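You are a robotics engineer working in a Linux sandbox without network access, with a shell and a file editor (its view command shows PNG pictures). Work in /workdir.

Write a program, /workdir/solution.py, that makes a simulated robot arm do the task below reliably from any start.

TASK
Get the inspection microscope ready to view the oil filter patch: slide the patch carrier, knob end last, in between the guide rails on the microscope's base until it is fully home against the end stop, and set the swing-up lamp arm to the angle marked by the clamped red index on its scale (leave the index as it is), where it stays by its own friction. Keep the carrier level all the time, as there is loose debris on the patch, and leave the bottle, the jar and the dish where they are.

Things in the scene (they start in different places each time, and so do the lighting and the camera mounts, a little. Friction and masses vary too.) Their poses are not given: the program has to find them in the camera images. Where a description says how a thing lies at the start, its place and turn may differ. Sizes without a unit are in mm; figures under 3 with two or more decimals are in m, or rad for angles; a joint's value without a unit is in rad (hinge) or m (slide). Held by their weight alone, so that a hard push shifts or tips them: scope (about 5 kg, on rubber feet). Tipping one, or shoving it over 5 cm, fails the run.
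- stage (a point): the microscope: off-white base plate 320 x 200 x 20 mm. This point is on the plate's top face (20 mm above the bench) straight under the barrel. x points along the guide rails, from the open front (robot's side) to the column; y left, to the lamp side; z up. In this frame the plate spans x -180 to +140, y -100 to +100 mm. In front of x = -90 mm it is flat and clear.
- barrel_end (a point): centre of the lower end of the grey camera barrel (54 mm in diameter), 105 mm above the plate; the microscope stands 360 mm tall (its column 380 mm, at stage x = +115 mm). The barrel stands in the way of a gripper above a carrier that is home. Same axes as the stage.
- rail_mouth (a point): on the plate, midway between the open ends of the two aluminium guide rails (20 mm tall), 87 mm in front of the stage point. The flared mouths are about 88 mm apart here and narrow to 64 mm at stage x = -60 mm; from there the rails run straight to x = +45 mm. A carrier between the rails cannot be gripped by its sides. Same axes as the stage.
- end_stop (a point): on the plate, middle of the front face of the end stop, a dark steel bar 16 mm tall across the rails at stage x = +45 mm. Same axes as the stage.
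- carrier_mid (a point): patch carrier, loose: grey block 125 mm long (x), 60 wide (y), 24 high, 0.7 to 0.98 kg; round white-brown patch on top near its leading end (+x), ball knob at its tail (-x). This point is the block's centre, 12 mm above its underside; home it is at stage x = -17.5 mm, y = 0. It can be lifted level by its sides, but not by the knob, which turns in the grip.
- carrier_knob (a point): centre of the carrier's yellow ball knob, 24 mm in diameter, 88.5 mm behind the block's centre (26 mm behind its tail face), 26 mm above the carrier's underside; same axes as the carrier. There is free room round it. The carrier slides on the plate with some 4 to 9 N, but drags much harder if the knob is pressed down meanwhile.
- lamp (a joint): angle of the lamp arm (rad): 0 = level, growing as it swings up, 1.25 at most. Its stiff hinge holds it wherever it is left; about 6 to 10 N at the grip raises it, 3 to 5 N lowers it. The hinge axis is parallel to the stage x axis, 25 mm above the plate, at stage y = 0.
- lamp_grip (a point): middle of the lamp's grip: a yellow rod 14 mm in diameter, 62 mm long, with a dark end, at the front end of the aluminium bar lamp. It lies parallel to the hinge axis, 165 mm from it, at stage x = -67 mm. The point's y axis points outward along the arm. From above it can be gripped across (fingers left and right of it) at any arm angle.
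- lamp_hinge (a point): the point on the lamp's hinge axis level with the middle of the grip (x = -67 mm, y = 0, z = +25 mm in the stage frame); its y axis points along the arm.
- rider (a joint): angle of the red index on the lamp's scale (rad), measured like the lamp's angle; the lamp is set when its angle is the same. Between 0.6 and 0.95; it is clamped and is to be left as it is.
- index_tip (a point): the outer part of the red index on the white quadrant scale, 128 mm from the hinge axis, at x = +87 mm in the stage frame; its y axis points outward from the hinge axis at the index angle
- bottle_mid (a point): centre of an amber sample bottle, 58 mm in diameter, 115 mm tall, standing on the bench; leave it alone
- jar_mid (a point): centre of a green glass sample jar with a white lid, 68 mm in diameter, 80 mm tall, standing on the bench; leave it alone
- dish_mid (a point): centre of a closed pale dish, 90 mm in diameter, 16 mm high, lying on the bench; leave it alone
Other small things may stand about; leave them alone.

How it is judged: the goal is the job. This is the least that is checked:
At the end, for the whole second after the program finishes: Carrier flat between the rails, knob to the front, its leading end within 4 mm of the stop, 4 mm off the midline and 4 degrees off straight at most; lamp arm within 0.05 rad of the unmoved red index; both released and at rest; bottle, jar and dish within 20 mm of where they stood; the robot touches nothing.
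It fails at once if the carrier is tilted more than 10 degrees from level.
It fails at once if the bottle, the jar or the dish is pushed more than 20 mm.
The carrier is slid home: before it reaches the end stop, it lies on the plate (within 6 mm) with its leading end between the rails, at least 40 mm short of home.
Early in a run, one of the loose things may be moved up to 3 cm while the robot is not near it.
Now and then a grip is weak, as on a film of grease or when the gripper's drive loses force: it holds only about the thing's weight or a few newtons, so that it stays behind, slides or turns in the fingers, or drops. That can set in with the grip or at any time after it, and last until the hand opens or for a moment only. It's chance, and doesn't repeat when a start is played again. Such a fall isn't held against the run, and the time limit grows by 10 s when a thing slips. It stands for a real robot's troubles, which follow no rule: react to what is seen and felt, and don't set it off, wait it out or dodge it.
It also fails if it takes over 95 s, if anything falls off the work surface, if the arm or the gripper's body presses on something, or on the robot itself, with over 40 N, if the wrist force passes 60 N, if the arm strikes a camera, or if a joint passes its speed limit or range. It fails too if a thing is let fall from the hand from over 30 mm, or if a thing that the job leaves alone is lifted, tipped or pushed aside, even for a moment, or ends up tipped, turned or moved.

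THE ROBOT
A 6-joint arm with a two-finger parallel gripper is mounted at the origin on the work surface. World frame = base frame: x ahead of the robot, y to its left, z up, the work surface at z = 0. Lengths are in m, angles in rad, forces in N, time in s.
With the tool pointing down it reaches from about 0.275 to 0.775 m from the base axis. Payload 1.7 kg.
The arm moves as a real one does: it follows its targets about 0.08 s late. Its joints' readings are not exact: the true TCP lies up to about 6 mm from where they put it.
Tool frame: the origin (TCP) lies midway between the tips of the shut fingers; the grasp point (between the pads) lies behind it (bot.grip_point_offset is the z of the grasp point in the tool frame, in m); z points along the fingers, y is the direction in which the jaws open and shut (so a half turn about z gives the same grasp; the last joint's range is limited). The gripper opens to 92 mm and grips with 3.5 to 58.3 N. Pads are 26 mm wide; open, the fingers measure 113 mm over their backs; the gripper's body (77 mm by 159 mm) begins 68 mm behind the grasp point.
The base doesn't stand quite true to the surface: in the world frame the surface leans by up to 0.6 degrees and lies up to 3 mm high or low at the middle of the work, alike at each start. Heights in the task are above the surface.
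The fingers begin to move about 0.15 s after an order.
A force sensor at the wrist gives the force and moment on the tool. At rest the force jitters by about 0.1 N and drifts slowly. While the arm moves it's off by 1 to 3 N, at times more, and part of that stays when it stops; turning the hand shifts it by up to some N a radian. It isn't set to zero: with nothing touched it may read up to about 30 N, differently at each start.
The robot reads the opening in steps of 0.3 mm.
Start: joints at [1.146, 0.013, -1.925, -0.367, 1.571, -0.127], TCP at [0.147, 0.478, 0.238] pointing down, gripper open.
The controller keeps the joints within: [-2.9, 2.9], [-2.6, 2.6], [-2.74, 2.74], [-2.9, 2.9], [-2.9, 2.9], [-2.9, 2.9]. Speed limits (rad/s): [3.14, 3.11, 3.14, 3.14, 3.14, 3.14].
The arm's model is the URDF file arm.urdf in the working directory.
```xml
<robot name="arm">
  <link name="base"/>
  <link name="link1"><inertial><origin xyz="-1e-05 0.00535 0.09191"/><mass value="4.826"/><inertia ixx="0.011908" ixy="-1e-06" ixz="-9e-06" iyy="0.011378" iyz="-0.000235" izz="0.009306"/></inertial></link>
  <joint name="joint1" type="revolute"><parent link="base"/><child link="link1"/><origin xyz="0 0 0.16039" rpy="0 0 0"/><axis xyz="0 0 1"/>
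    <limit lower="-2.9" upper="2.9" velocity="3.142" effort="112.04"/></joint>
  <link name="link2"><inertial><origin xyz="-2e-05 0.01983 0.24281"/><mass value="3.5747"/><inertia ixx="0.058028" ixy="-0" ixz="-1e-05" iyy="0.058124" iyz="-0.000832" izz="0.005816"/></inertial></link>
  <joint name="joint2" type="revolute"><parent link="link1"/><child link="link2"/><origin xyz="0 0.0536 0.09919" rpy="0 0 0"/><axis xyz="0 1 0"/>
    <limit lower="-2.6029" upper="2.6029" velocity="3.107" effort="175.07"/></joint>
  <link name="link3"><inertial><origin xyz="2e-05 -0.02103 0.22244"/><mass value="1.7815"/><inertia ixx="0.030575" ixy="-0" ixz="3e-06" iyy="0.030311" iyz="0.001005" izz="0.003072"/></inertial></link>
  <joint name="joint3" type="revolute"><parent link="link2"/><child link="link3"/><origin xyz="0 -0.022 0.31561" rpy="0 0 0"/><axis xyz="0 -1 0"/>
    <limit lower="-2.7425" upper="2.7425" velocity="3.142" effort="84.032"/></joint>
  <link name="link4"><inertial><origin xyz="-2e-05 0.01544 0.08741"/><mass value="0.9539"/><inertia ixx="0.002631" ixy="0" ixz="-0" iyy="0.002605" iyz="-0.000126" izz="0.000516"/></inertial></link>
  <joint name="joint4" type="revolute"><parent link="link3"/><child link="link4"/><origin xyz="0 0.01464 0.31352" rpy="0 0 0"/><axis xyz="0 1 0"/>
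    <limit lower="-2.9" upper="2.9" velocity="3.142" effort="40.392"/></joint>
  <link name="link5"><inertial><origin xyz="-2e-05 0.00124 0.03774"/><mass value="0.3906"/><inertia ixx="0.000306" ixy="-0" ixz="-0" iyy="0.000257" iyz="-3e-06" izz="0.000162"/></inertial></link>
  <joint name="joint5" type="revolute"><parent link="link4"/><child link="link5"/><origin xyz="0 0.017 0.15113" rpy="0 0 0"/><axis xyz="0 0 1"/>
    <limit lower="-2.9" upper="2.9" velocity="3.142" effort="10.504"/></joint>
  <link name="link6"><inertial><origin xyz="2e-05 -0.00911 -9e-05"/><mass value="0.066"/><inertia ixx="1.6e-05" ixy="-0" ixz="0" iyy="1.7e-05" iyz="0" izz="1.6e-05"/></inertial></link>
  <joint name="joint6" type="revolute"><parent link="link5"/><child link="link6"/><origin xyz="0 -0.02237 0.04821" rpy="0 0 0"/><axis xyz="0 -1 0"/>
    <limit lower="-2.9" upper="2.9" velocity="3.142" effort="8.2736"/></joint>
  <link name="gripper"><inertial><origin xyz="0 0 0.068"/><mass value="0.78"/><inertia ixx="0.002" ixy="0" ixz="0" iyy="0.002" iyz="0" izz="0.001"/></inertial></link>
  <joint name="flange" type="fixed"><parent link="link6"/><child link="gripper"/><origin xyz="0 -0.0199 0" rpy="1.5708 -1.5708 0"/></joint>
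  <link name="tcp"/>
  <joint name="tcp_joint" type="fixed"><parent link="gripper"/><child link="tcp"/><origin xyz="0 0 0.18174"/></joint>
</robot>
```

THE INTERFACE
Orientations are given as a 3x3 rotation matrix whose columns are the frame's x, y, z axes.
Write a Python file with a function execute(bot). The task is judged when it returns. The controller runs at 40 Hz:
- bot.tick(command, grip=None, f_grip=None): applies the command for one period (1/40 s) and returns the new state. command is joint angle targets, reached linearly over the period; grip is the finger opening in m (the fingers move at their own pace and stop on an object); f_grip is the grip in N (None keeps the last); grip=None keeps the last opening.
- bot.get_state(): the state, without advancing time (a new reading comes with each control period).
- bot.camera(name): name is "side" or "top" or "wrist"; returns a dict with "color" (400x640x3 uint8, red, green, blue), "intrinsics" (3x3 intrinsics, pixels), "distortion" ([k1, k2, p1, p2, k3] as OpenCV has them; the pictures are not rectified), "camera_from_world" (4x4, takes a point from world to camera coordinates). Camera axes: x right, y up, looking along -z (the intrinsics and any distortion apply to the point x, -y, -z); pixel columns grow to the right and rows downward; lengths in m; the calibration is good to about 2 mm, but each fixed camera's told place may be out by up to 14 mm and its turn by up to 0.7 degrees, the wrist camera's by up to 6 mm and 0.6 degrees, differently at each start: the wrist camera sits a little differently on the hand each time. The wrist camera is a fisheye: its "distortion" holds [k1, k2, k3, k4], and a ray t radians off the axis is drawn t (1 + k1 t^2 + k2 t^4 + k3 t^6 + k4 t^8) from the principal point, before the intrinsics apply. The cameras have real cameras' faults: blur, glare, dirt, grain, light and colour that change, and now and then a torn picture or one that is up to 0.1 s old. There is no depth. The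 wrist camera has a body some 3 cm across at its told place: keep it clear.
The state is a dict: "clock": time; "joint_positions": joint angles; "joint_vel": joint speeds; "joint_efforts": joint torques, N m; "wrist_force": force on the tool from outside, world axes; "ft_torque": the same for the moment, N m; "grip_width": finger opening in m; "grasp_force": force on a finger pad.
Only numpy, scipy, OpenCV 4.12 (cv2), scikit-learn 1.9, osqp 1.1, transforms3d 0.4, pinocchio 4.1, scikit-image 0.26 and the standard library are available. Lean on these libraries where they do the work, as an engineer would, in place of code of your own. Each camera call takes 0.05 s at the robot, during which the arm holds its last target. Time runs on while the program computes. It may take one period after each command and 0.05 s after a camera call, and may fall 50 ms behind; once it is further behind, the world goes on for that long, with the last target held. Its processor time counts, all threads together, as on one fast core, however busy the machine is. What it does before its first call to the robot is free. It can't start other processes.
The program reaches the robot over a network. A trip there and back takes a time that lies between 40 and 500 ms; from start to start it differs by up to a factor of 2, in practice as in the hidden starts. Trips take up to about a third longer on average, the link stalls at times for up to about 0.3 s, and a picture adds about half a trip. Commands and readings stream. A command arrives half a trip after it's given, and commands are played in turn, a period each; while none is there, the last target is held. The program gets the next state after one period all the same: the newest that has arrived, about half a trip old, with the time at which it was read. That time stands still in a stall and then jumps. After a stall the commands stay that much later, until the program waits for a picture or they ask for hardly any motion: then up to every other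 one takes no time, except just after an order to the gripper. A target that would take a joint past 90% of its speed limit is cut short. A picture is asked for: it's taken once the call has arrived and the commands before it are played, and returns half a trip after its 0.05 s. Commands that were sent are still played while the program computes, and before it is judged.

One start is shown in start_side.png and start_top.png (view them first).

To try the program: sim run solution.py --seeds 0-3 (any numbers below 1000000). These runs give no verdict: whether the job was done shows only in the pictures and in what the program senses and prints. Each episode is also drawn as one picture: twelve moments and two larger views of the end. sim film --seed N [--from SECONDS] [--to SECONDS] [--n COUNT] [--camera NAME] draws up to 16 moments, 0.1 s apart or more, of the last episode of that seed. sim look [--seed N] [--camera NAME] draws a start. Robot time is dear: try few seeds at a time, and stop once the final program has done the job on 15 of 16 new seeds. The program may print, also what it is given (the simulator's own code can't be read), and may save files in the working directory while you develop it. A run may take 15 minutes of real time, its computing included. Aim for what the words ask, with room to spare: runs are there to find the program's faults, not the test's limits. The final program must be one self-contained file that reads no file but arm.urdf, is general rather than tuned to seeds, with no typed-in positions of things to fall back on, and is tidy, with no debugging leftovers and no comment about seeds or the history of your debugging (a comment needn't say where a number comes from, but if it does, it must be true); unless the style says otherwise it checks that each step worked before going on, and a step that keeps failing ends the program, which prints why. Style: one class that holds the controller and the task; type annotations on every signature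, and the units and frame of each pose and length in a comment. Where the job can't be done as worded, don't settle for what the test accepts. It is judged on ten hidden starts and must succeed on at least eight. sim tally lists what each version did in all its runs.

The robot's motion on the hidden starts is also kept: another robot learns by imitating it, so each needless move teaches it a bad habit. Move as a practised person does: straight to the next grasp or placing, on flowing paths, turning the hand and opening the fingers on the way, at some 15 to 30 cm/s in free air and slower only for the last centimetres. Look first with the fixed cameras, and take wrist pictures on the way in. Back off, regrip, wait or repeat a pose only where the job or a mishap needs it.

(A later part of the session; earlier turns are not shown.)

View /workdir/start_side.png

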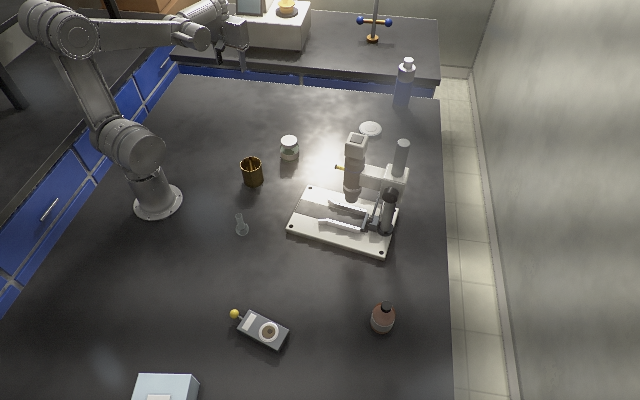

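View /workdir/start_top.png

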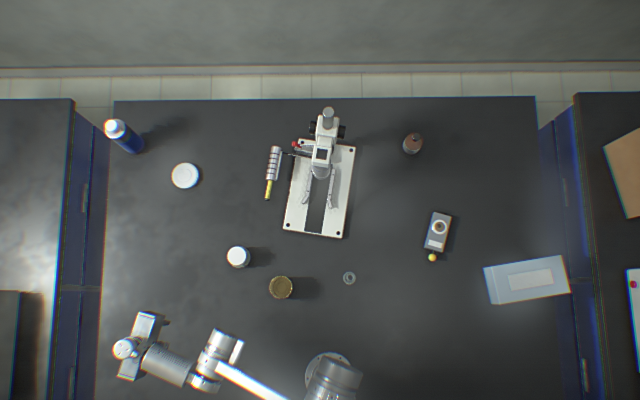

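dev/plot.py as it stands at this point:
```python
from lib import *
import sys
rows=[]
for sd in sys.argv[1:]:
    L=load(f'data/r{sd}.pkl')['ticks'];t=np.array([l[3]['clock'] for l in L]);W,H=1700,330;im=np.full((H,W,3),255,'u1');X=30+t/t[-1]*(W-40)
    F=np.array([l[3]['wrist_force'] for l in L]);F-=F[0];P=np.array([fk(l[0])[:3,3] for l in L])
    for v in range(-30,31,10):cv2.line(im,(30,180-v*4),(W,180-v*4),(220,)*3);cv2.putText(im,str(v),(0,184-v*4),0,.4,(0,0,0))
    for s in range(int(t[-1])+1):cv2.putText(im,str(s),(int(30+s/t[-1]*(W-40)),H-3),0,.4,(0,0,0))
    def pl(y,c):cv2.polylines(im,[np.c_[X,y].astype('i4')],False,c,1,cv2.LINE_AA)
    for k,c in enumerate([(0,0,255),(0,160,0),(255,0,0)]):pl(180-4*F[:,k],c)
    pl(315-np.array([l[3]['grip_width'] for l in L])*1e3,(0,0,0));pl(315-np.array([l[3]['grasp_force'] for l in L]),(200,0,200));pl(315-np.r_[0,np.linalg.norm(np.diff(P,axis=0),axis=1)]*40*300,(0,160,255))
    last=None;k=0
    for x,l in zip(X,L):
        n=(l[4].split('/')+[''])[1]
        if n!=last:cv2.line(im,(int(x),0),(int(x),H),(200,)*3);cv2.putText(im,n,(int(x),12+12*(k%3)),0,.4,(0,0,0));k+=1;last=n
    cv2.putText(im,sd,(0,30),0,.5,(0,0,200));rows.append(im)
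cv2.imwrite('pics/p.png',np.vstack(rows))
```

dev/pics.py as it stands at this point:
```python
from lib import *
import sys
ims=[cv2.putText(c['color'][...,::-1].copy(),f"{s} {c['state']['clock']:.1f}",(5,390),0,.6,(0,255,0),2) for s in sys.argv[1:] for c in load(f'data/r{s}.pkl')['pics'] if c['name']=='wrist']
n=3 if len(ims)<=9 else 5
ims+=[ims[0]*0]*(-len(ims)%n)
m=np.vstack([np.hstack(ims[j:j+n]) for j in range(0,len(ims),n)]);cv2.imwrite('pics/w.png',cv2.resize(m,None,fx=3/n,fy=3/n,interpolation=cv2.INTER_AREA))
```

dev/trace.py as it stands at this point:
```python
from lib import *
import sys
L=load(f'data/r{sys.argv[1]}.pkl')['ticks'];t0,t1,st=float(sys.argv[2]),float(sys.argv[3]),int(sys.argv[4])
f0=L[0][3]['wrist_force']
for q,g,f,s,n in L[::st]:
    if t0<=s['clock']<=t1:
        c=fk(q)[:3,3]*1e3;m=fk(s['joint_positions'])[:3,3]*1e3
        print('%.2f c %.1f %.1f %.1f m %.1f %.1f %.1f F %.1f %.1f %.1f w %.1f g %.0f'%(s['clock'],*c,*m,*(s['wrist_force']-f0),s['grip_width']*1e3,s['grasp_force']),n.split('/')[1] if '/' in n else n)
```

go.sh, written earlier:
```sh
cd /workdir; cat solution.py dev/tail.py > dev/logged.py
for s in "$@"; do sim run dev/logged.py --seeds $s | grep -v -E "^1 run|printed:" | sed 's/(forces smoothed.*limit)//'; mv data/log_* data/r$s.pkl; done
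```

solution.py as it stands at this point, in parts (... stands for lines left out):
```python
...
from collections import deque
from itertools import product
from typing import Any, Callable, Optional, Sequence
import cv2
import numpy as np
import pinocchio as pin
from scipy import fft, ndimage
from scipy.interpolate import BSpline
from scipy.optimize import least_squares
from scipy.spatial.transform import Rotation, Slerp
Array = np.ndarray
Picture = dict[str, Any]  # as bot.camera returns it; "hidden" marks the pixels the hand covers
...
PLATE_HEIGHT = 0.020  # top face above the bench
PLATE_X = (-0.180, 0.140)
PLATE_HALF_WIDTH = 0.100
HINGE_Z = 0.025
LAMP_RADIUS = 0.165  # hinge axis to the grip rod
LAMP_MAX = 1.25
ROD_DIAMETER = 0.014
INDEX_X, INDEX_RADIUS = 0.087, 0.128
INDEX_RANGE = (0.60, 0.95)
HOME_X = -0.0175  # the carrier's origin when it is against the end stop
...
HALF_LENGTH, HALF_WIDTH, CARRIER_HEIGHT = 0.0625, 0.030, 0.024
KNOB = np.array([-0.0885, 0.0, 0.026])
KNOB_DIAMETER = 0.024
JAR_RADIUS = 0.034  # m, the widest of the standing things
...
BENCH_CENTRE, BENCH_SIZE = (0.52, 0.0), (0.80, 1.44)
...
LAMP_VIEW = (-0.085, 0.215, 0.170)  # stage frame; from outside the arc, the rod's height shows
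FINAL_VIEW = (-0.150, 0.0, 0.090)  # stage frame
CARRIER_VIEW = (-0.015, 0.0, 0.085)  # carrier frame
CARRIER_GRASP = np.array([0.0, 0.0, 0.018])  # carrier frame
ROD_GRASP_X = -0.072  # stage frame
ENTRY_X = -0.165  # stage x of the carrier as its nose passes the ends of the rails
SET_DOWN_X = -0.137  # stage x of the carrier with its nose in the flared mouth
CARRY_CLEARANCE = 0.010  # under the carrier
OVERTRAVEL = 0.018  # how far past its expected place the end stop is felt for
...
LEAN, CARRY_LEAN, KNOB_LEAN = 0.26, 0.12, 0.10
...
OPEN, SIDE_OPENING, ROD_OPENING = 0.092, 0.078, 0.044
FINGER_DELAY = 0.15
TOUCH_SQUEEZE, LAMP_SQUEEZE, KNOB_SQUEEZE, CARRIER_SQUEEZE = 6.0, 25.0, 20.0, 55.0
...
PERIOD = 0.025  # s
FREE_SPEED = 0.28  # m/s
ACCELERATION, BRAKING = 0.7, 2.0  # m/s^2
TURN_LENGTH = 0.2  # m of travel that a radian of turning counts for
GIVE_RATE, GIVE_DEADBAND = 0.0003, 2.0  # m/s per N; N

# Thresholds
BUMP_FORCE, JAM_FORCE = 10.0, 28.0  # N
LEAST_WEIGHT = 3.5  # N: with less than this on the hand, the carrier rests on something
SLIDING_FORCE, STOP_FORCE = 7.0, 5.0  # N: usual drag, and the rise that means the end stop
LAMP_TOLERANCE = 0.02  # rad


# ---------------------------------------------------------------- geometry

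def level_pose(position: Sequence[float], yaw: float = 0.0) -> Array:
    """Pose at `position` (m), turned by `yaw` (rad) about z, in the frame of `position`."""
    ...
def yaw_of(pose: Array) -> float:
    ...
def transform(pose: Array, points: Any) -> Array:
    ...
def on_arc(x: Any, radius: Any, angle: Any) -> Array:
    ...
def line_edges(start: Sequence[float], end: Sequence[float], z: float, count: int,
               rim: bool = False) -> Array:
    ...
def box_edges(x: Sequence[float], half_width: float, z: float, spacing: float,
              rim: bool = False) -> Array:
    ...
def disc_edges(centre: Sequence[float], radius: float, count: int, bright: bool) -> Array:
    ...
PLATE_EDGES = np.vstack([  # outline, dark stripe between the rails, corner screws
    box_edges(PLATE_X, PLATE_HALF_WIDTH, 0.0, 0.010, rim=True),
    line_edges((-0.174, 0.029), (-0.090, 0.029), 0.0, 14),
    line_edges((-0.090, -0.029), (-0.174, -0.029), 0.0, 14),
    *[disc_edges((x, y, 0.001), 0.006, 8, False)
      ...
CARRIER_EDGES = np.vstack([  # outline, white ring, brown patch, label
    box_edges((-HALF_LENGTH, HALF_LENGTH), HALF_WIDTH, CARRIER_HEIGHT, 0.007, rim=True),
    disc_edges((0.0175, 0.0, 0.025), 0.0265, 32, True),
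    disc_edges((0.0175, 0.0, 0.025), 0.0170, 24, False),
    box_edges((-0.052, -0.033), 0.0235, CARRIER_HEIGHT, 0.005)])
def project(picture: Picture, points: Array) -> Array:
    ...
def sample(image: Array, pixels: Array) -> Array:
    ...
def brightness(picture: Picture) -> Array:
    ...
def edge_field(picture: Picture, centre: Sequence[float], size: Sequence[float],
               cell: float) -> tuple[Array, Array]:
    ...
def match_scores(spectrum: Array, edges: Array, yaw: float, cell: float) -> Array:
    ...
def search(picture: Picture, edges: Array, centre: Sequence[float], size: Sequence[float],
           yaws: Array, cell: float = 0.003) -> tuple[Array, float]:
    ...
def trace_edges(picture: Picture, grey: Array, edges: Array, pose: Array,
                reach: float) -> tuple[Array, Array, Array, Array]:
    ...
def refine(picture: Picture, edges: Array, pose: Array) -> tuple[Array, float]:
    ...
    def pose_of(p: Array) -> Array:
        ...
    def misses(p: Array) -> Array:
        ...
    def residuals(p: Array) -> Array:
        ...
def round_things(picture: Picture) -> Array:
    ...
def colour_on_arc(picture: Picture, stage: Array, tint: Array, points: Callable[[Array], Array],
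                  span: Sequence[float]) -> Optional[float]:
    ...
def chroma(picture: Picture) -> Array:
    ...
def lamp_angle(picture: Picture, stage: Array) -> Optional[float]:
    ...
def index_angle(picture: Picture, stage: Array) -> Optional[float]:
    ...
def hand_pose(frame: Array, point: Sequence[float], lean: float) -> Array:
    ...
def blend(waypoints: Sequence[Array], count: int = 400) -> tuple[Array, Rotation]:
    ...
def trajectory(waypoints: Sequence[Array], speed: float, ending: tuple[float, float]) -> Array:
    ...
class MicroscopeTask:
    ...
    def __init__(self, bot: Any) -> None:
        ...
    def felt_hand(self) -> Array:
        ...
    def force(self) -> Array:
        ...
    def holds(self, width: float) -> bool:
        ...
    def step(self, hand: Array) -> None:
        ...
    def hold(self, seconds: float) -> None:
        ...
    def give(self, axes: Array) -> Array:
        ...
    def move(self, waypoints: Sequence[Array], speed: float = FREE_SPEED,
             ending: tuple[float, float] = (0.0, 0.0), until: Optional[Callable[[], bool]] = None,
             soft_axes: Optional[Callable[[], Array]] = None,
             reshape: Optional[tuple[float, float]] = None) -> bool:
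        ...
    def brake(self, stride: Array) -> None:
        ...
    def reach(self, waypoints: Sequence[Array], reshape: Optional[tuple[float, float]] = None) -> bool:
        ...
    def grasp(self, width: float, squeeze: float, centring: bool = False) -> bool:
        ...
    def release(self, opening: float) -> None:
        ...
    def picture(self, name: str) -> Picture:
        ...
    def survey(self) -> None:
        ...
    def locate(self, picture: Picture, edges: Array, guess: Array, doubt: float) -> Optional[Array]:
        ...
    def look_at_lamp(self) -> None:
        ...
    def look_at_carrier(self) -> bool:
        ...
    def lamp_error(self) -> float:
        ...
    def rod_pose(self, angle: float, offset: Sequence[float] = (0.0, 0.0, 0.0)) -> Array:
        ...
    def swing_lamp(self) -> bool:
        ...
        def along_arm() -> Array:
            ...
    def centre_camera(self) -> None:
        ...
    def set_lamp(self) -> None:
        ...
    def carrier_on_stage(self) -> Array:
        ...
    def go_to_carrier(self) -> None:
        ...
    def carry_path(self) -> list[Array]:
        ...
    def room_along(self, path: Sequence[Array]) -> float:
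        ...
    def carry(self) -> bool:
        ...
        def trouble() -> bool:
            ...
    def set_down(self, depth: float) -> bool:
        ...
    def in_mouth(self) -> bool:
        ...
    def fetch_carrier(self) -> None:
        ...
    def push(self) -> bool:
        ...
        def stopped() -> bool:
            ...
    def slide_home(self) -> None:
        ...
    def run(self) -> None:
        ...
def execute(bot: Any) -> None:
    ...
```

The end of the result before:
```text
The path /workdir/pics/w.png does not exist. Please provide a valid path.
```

```bash
cd /workdir; grep -q "^ATTEMPTS" solution.py || sed -i 's/^LAMP_TOLERANCE = 0.02  # rad/&\nATTEMPTS = 4  # per step/' solution.py; bash dev/go.sh 3; python dev/plot.py 3; python dev/pics.py 3
```

View /workdir/pics/p.png

View /workdir/pics/w.png

```text
seed 3: ran (12.51 s, 0.47 s of it while the program computed)
  peaks : {'wrist_N': 12.66, 'joint_speed': 0.19}
    DBG fit 156 [ 0.637  -0.0441  0.0214] [0.  0.  0.9] 0.71
    DBG lamp 0.30300000000000044 index 0.7280000000000002 t 3.3083
    DBG fit 156 [ 0.761  -0.0426  0.0237] [0.1 0.1 1. ] 0.53
    DBG lamp None index None t 9.4667
    DBG fit 156 [ 0.7609 -0.0426  0.0238] [0.1 0.1 1. ] 0.54
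    DBG lamp None index None t 10.0083
    DBG fit 156 [ 0.7646 -0.0422  0.024 ] [0.1 0.1 1.1] 0.45
    DBG fit 156 [ 0.7611 -0.0427  0.0237] [0.1 0.1 1. ] 0.52
    DBG lamp None index None t 11.0417
    Stopped: the wrist camera does not show the plate, the lamp and the index.
seed 3 drawn, picture: /workdir/pics/film_19_3.png
```

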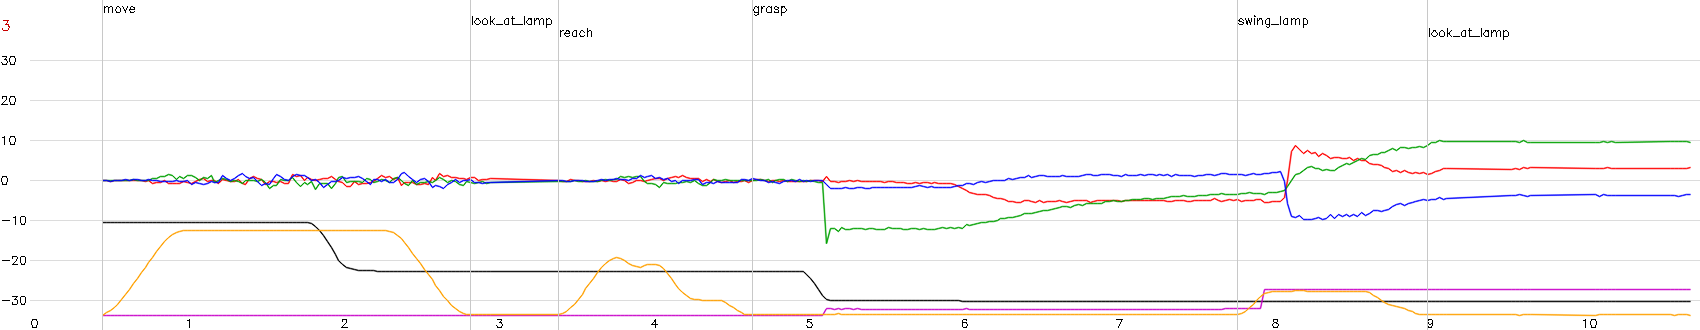

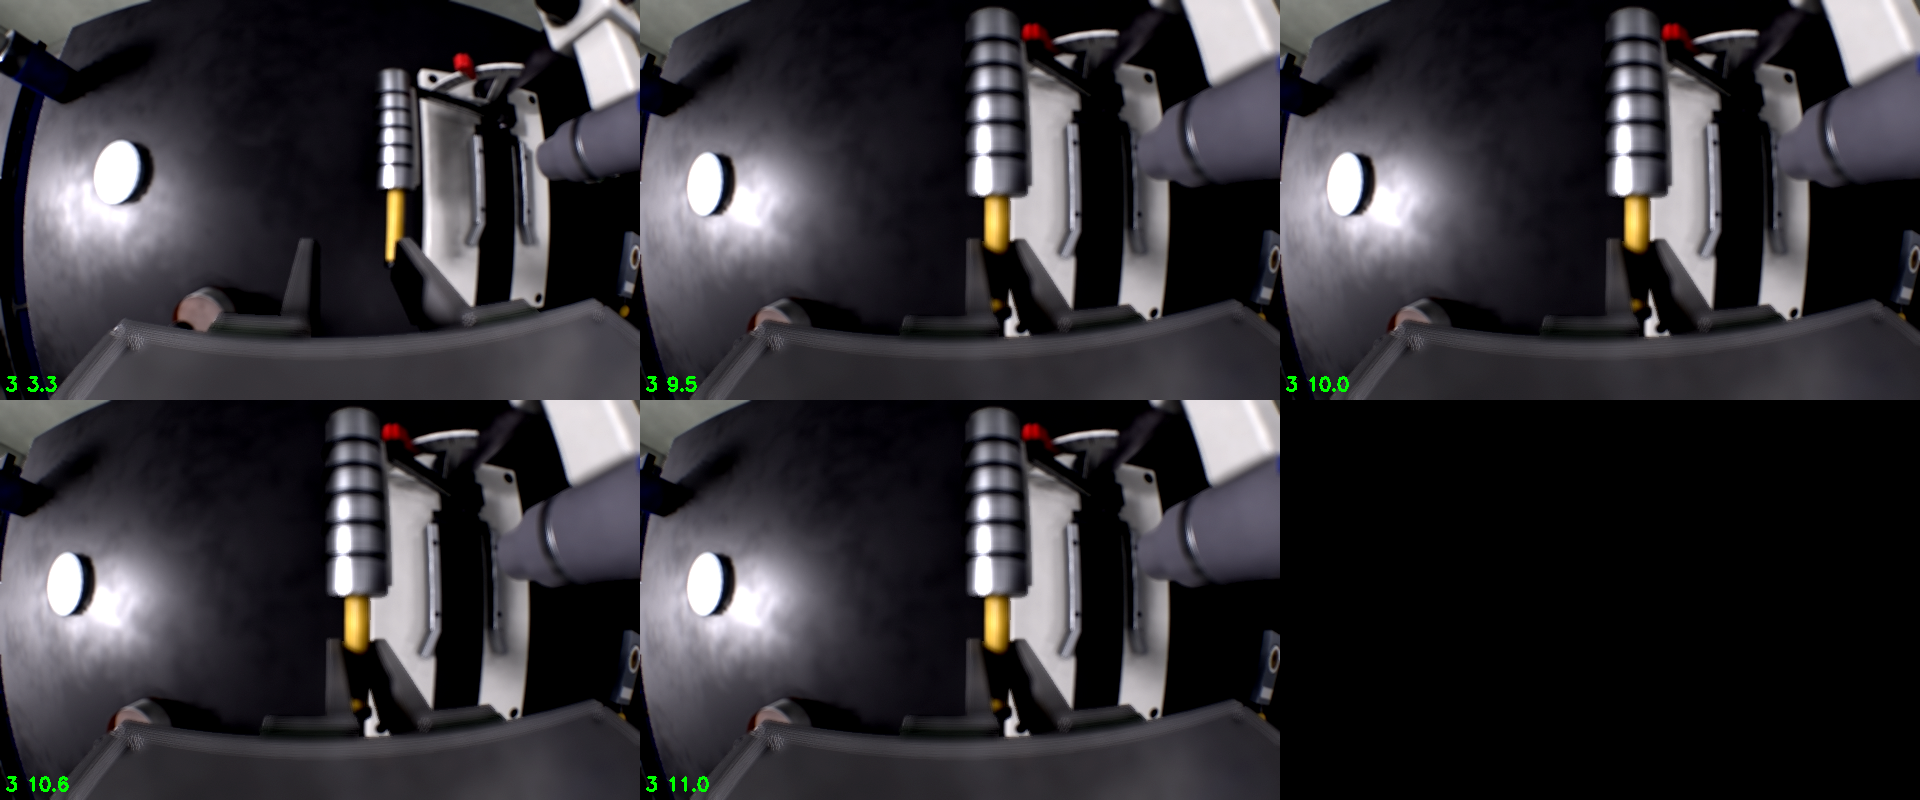

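```bash
cd /workdir; python dev/trace.py 3 4.5 9.8 6
```

```text
4.63 c 565.4 112.2 82.6 m 565.7 110.8 90.1 F -0.6 -0.0 -0.0 w 43.9 g 0 reach
4.78 c 565.4 112.2 82.6 m 565.6 110.7 83.8 F -0.1 -0.7 -0.4 w 43.9 g 0 grasp
4.93 c 565.4 112.2 82.6 m 565.4 110.7 81.8 F -0.3 -0.2 -0.3 w 43.9 g 0 grasp
5.08 c 565.4 112.2 82.6 m 565.4 111.1 81.9 F -0.1 -0.6 -0.1 w 25.4 g 0 grasp
5.23 c 565.4 112.0 82.6 m 565.4 109.9 81.9 F -0.4 -11.8 -2.0 w 14.4 g 6 grasp
5.38 c 565.4 111.5 82.6 m 565.4 109.9 81.9 F -0.3 -12.3 -2.0 w 14.4 g 6 grasp
5.53 c 565.4 111.1 82.6 m 565.4 109.9 81.9 F -0.4 -12.0 -1.9 w 14.4 g 6 grasp
5.68 c 565.4 110.6 82.6 m 565.4 109.9 81.9 F -0.8 -12.2 -1.9 w 14.4 g 6 grasp
5.83 c 565.4 110.2 82.6 m 565.4 109.9 81.9 F -0.7 -12.4 -1.8 w 14.4 g 6 grasp
5.98 c 565.4 109.7 82.6 m 565.4 109.8 81.9 F -1.7 -12.0 -1.3 w 14.1 g 6 grasp
6.13 c 565.4 109.3 82.6 m 565.4 109.7 81.8 F -3.5 -10.6 -0.5 w 13.9 g 6 grasp
6.28 c 565.4 108.9 82.6 m 565.5 109.7 81.9 F -4.8 -9.6 -0.0 w 13.9 g 6 grasp
6.43 c 565.5 108.6 82.6 m 565.5 109.7 81.8 F -5.2 -8.5 1.0 w 13.9 g 6 grasp
6.58 c 565.5 108.3 82.6 m 565.5 109.6 81.8 F -5.3 -7.3 0.9 w 13.9 g 6 grasp
6.73 c 565.5 108.1 82.6 m 565.5 109.6 81.8 F -5.1 -6.5 1.0 w 13.9 g 6 grasp
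6.88 c 565.5 107.9 82.6 m 565.5 109.6 81.8 F -5.2 -5.9 1.1 w 13.9 g 6 grasp
7.03 c 565.5 107.7 82.6 m 565.5 109.6 81.8 F -5.3 -5.3 0.9 w 13.9 g 6 grasp
7.18 c 565.5 107.6 82.6 m 565.5 109.6 81.8 F -5.0 -4.6 1.1 w 13.9 g 6 grasp
7.33 c 565.5 107.5 82.6 m 565.4 109.6 81.8 F -5.3 -4.4 1.3 w 13.9 g 6 grasp
7.48 c 565.5 107.4 82.6 m 565.5 109.6 81.8 F -5.3 -4.2 1.2 w 13.9 g 6 grasp
7.63 c 565.5 107.3 82.6 m 565.5 109.6 81.9 F -4.7 -3.7 1.2 w 13.9 g 6 grasp
7.78 c 565.5 107.2 82.6 m 565.5 109.6 81.8 F -4.8 -3.6 1.3 w 13.9 g 6 swing_lamp
7.93 c 565.5 105.7 87.1 m 565.4 109.6 81.8 F -4.9 -3.4 1.5 w 13.9 g 6 swing_lamp
8.08 c 565.6 101.5 98.0 m 565.4 109.6 81.9 F -4.3 -2.6 -0.3 w 13.4 g 25 swing_lamp
8.23 c 565.7 96.4 108.8 m 565.2 108.0 86.6 F 7.3 3.0 -9.8 w 13.4 g 25 swing_lamp
8.38 c 565.8 90.5 119.3 m 565.4 103.8 98.6 F 5.3 2.4 -8.7 w 13.4 g 25 swing_lamp
8.53 c 565.9 83.8 129.2 m 565.5 99.0 109.6 F 4.9 4.5 -8.7 w 13.4 g 25 swing_lamp
8.68 c 566.0 77.2 137.9 m 565.6 93.5 120.0 F 3.9 6.3 -7.6 w 13.4 g 25 swing_lamp
8.83 c 566.0 73.8 142.0 m 565.7 87.4 130.1 F 2.0 8.1 -5.9 w 13.4 g 25 swing_lamp
8.98 c 566.1 72.8 143.1 m 565.9 81.7 138.4 F 1.8 8.2 -4.9 w 13.4 g 25 swing_lamp
9.13 c 566.1 72.8 143.1 m 565.9 79.0 141.9 F 2.8 9.5 -4.5 w 13.4 g 25 look_at_lamp
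9.68 c 566.1 72.8 143.1 m 565.9 78.5 142.5 F 3.1 9.3 -3.9 w 13.4 g 25 look_at_lamp
```

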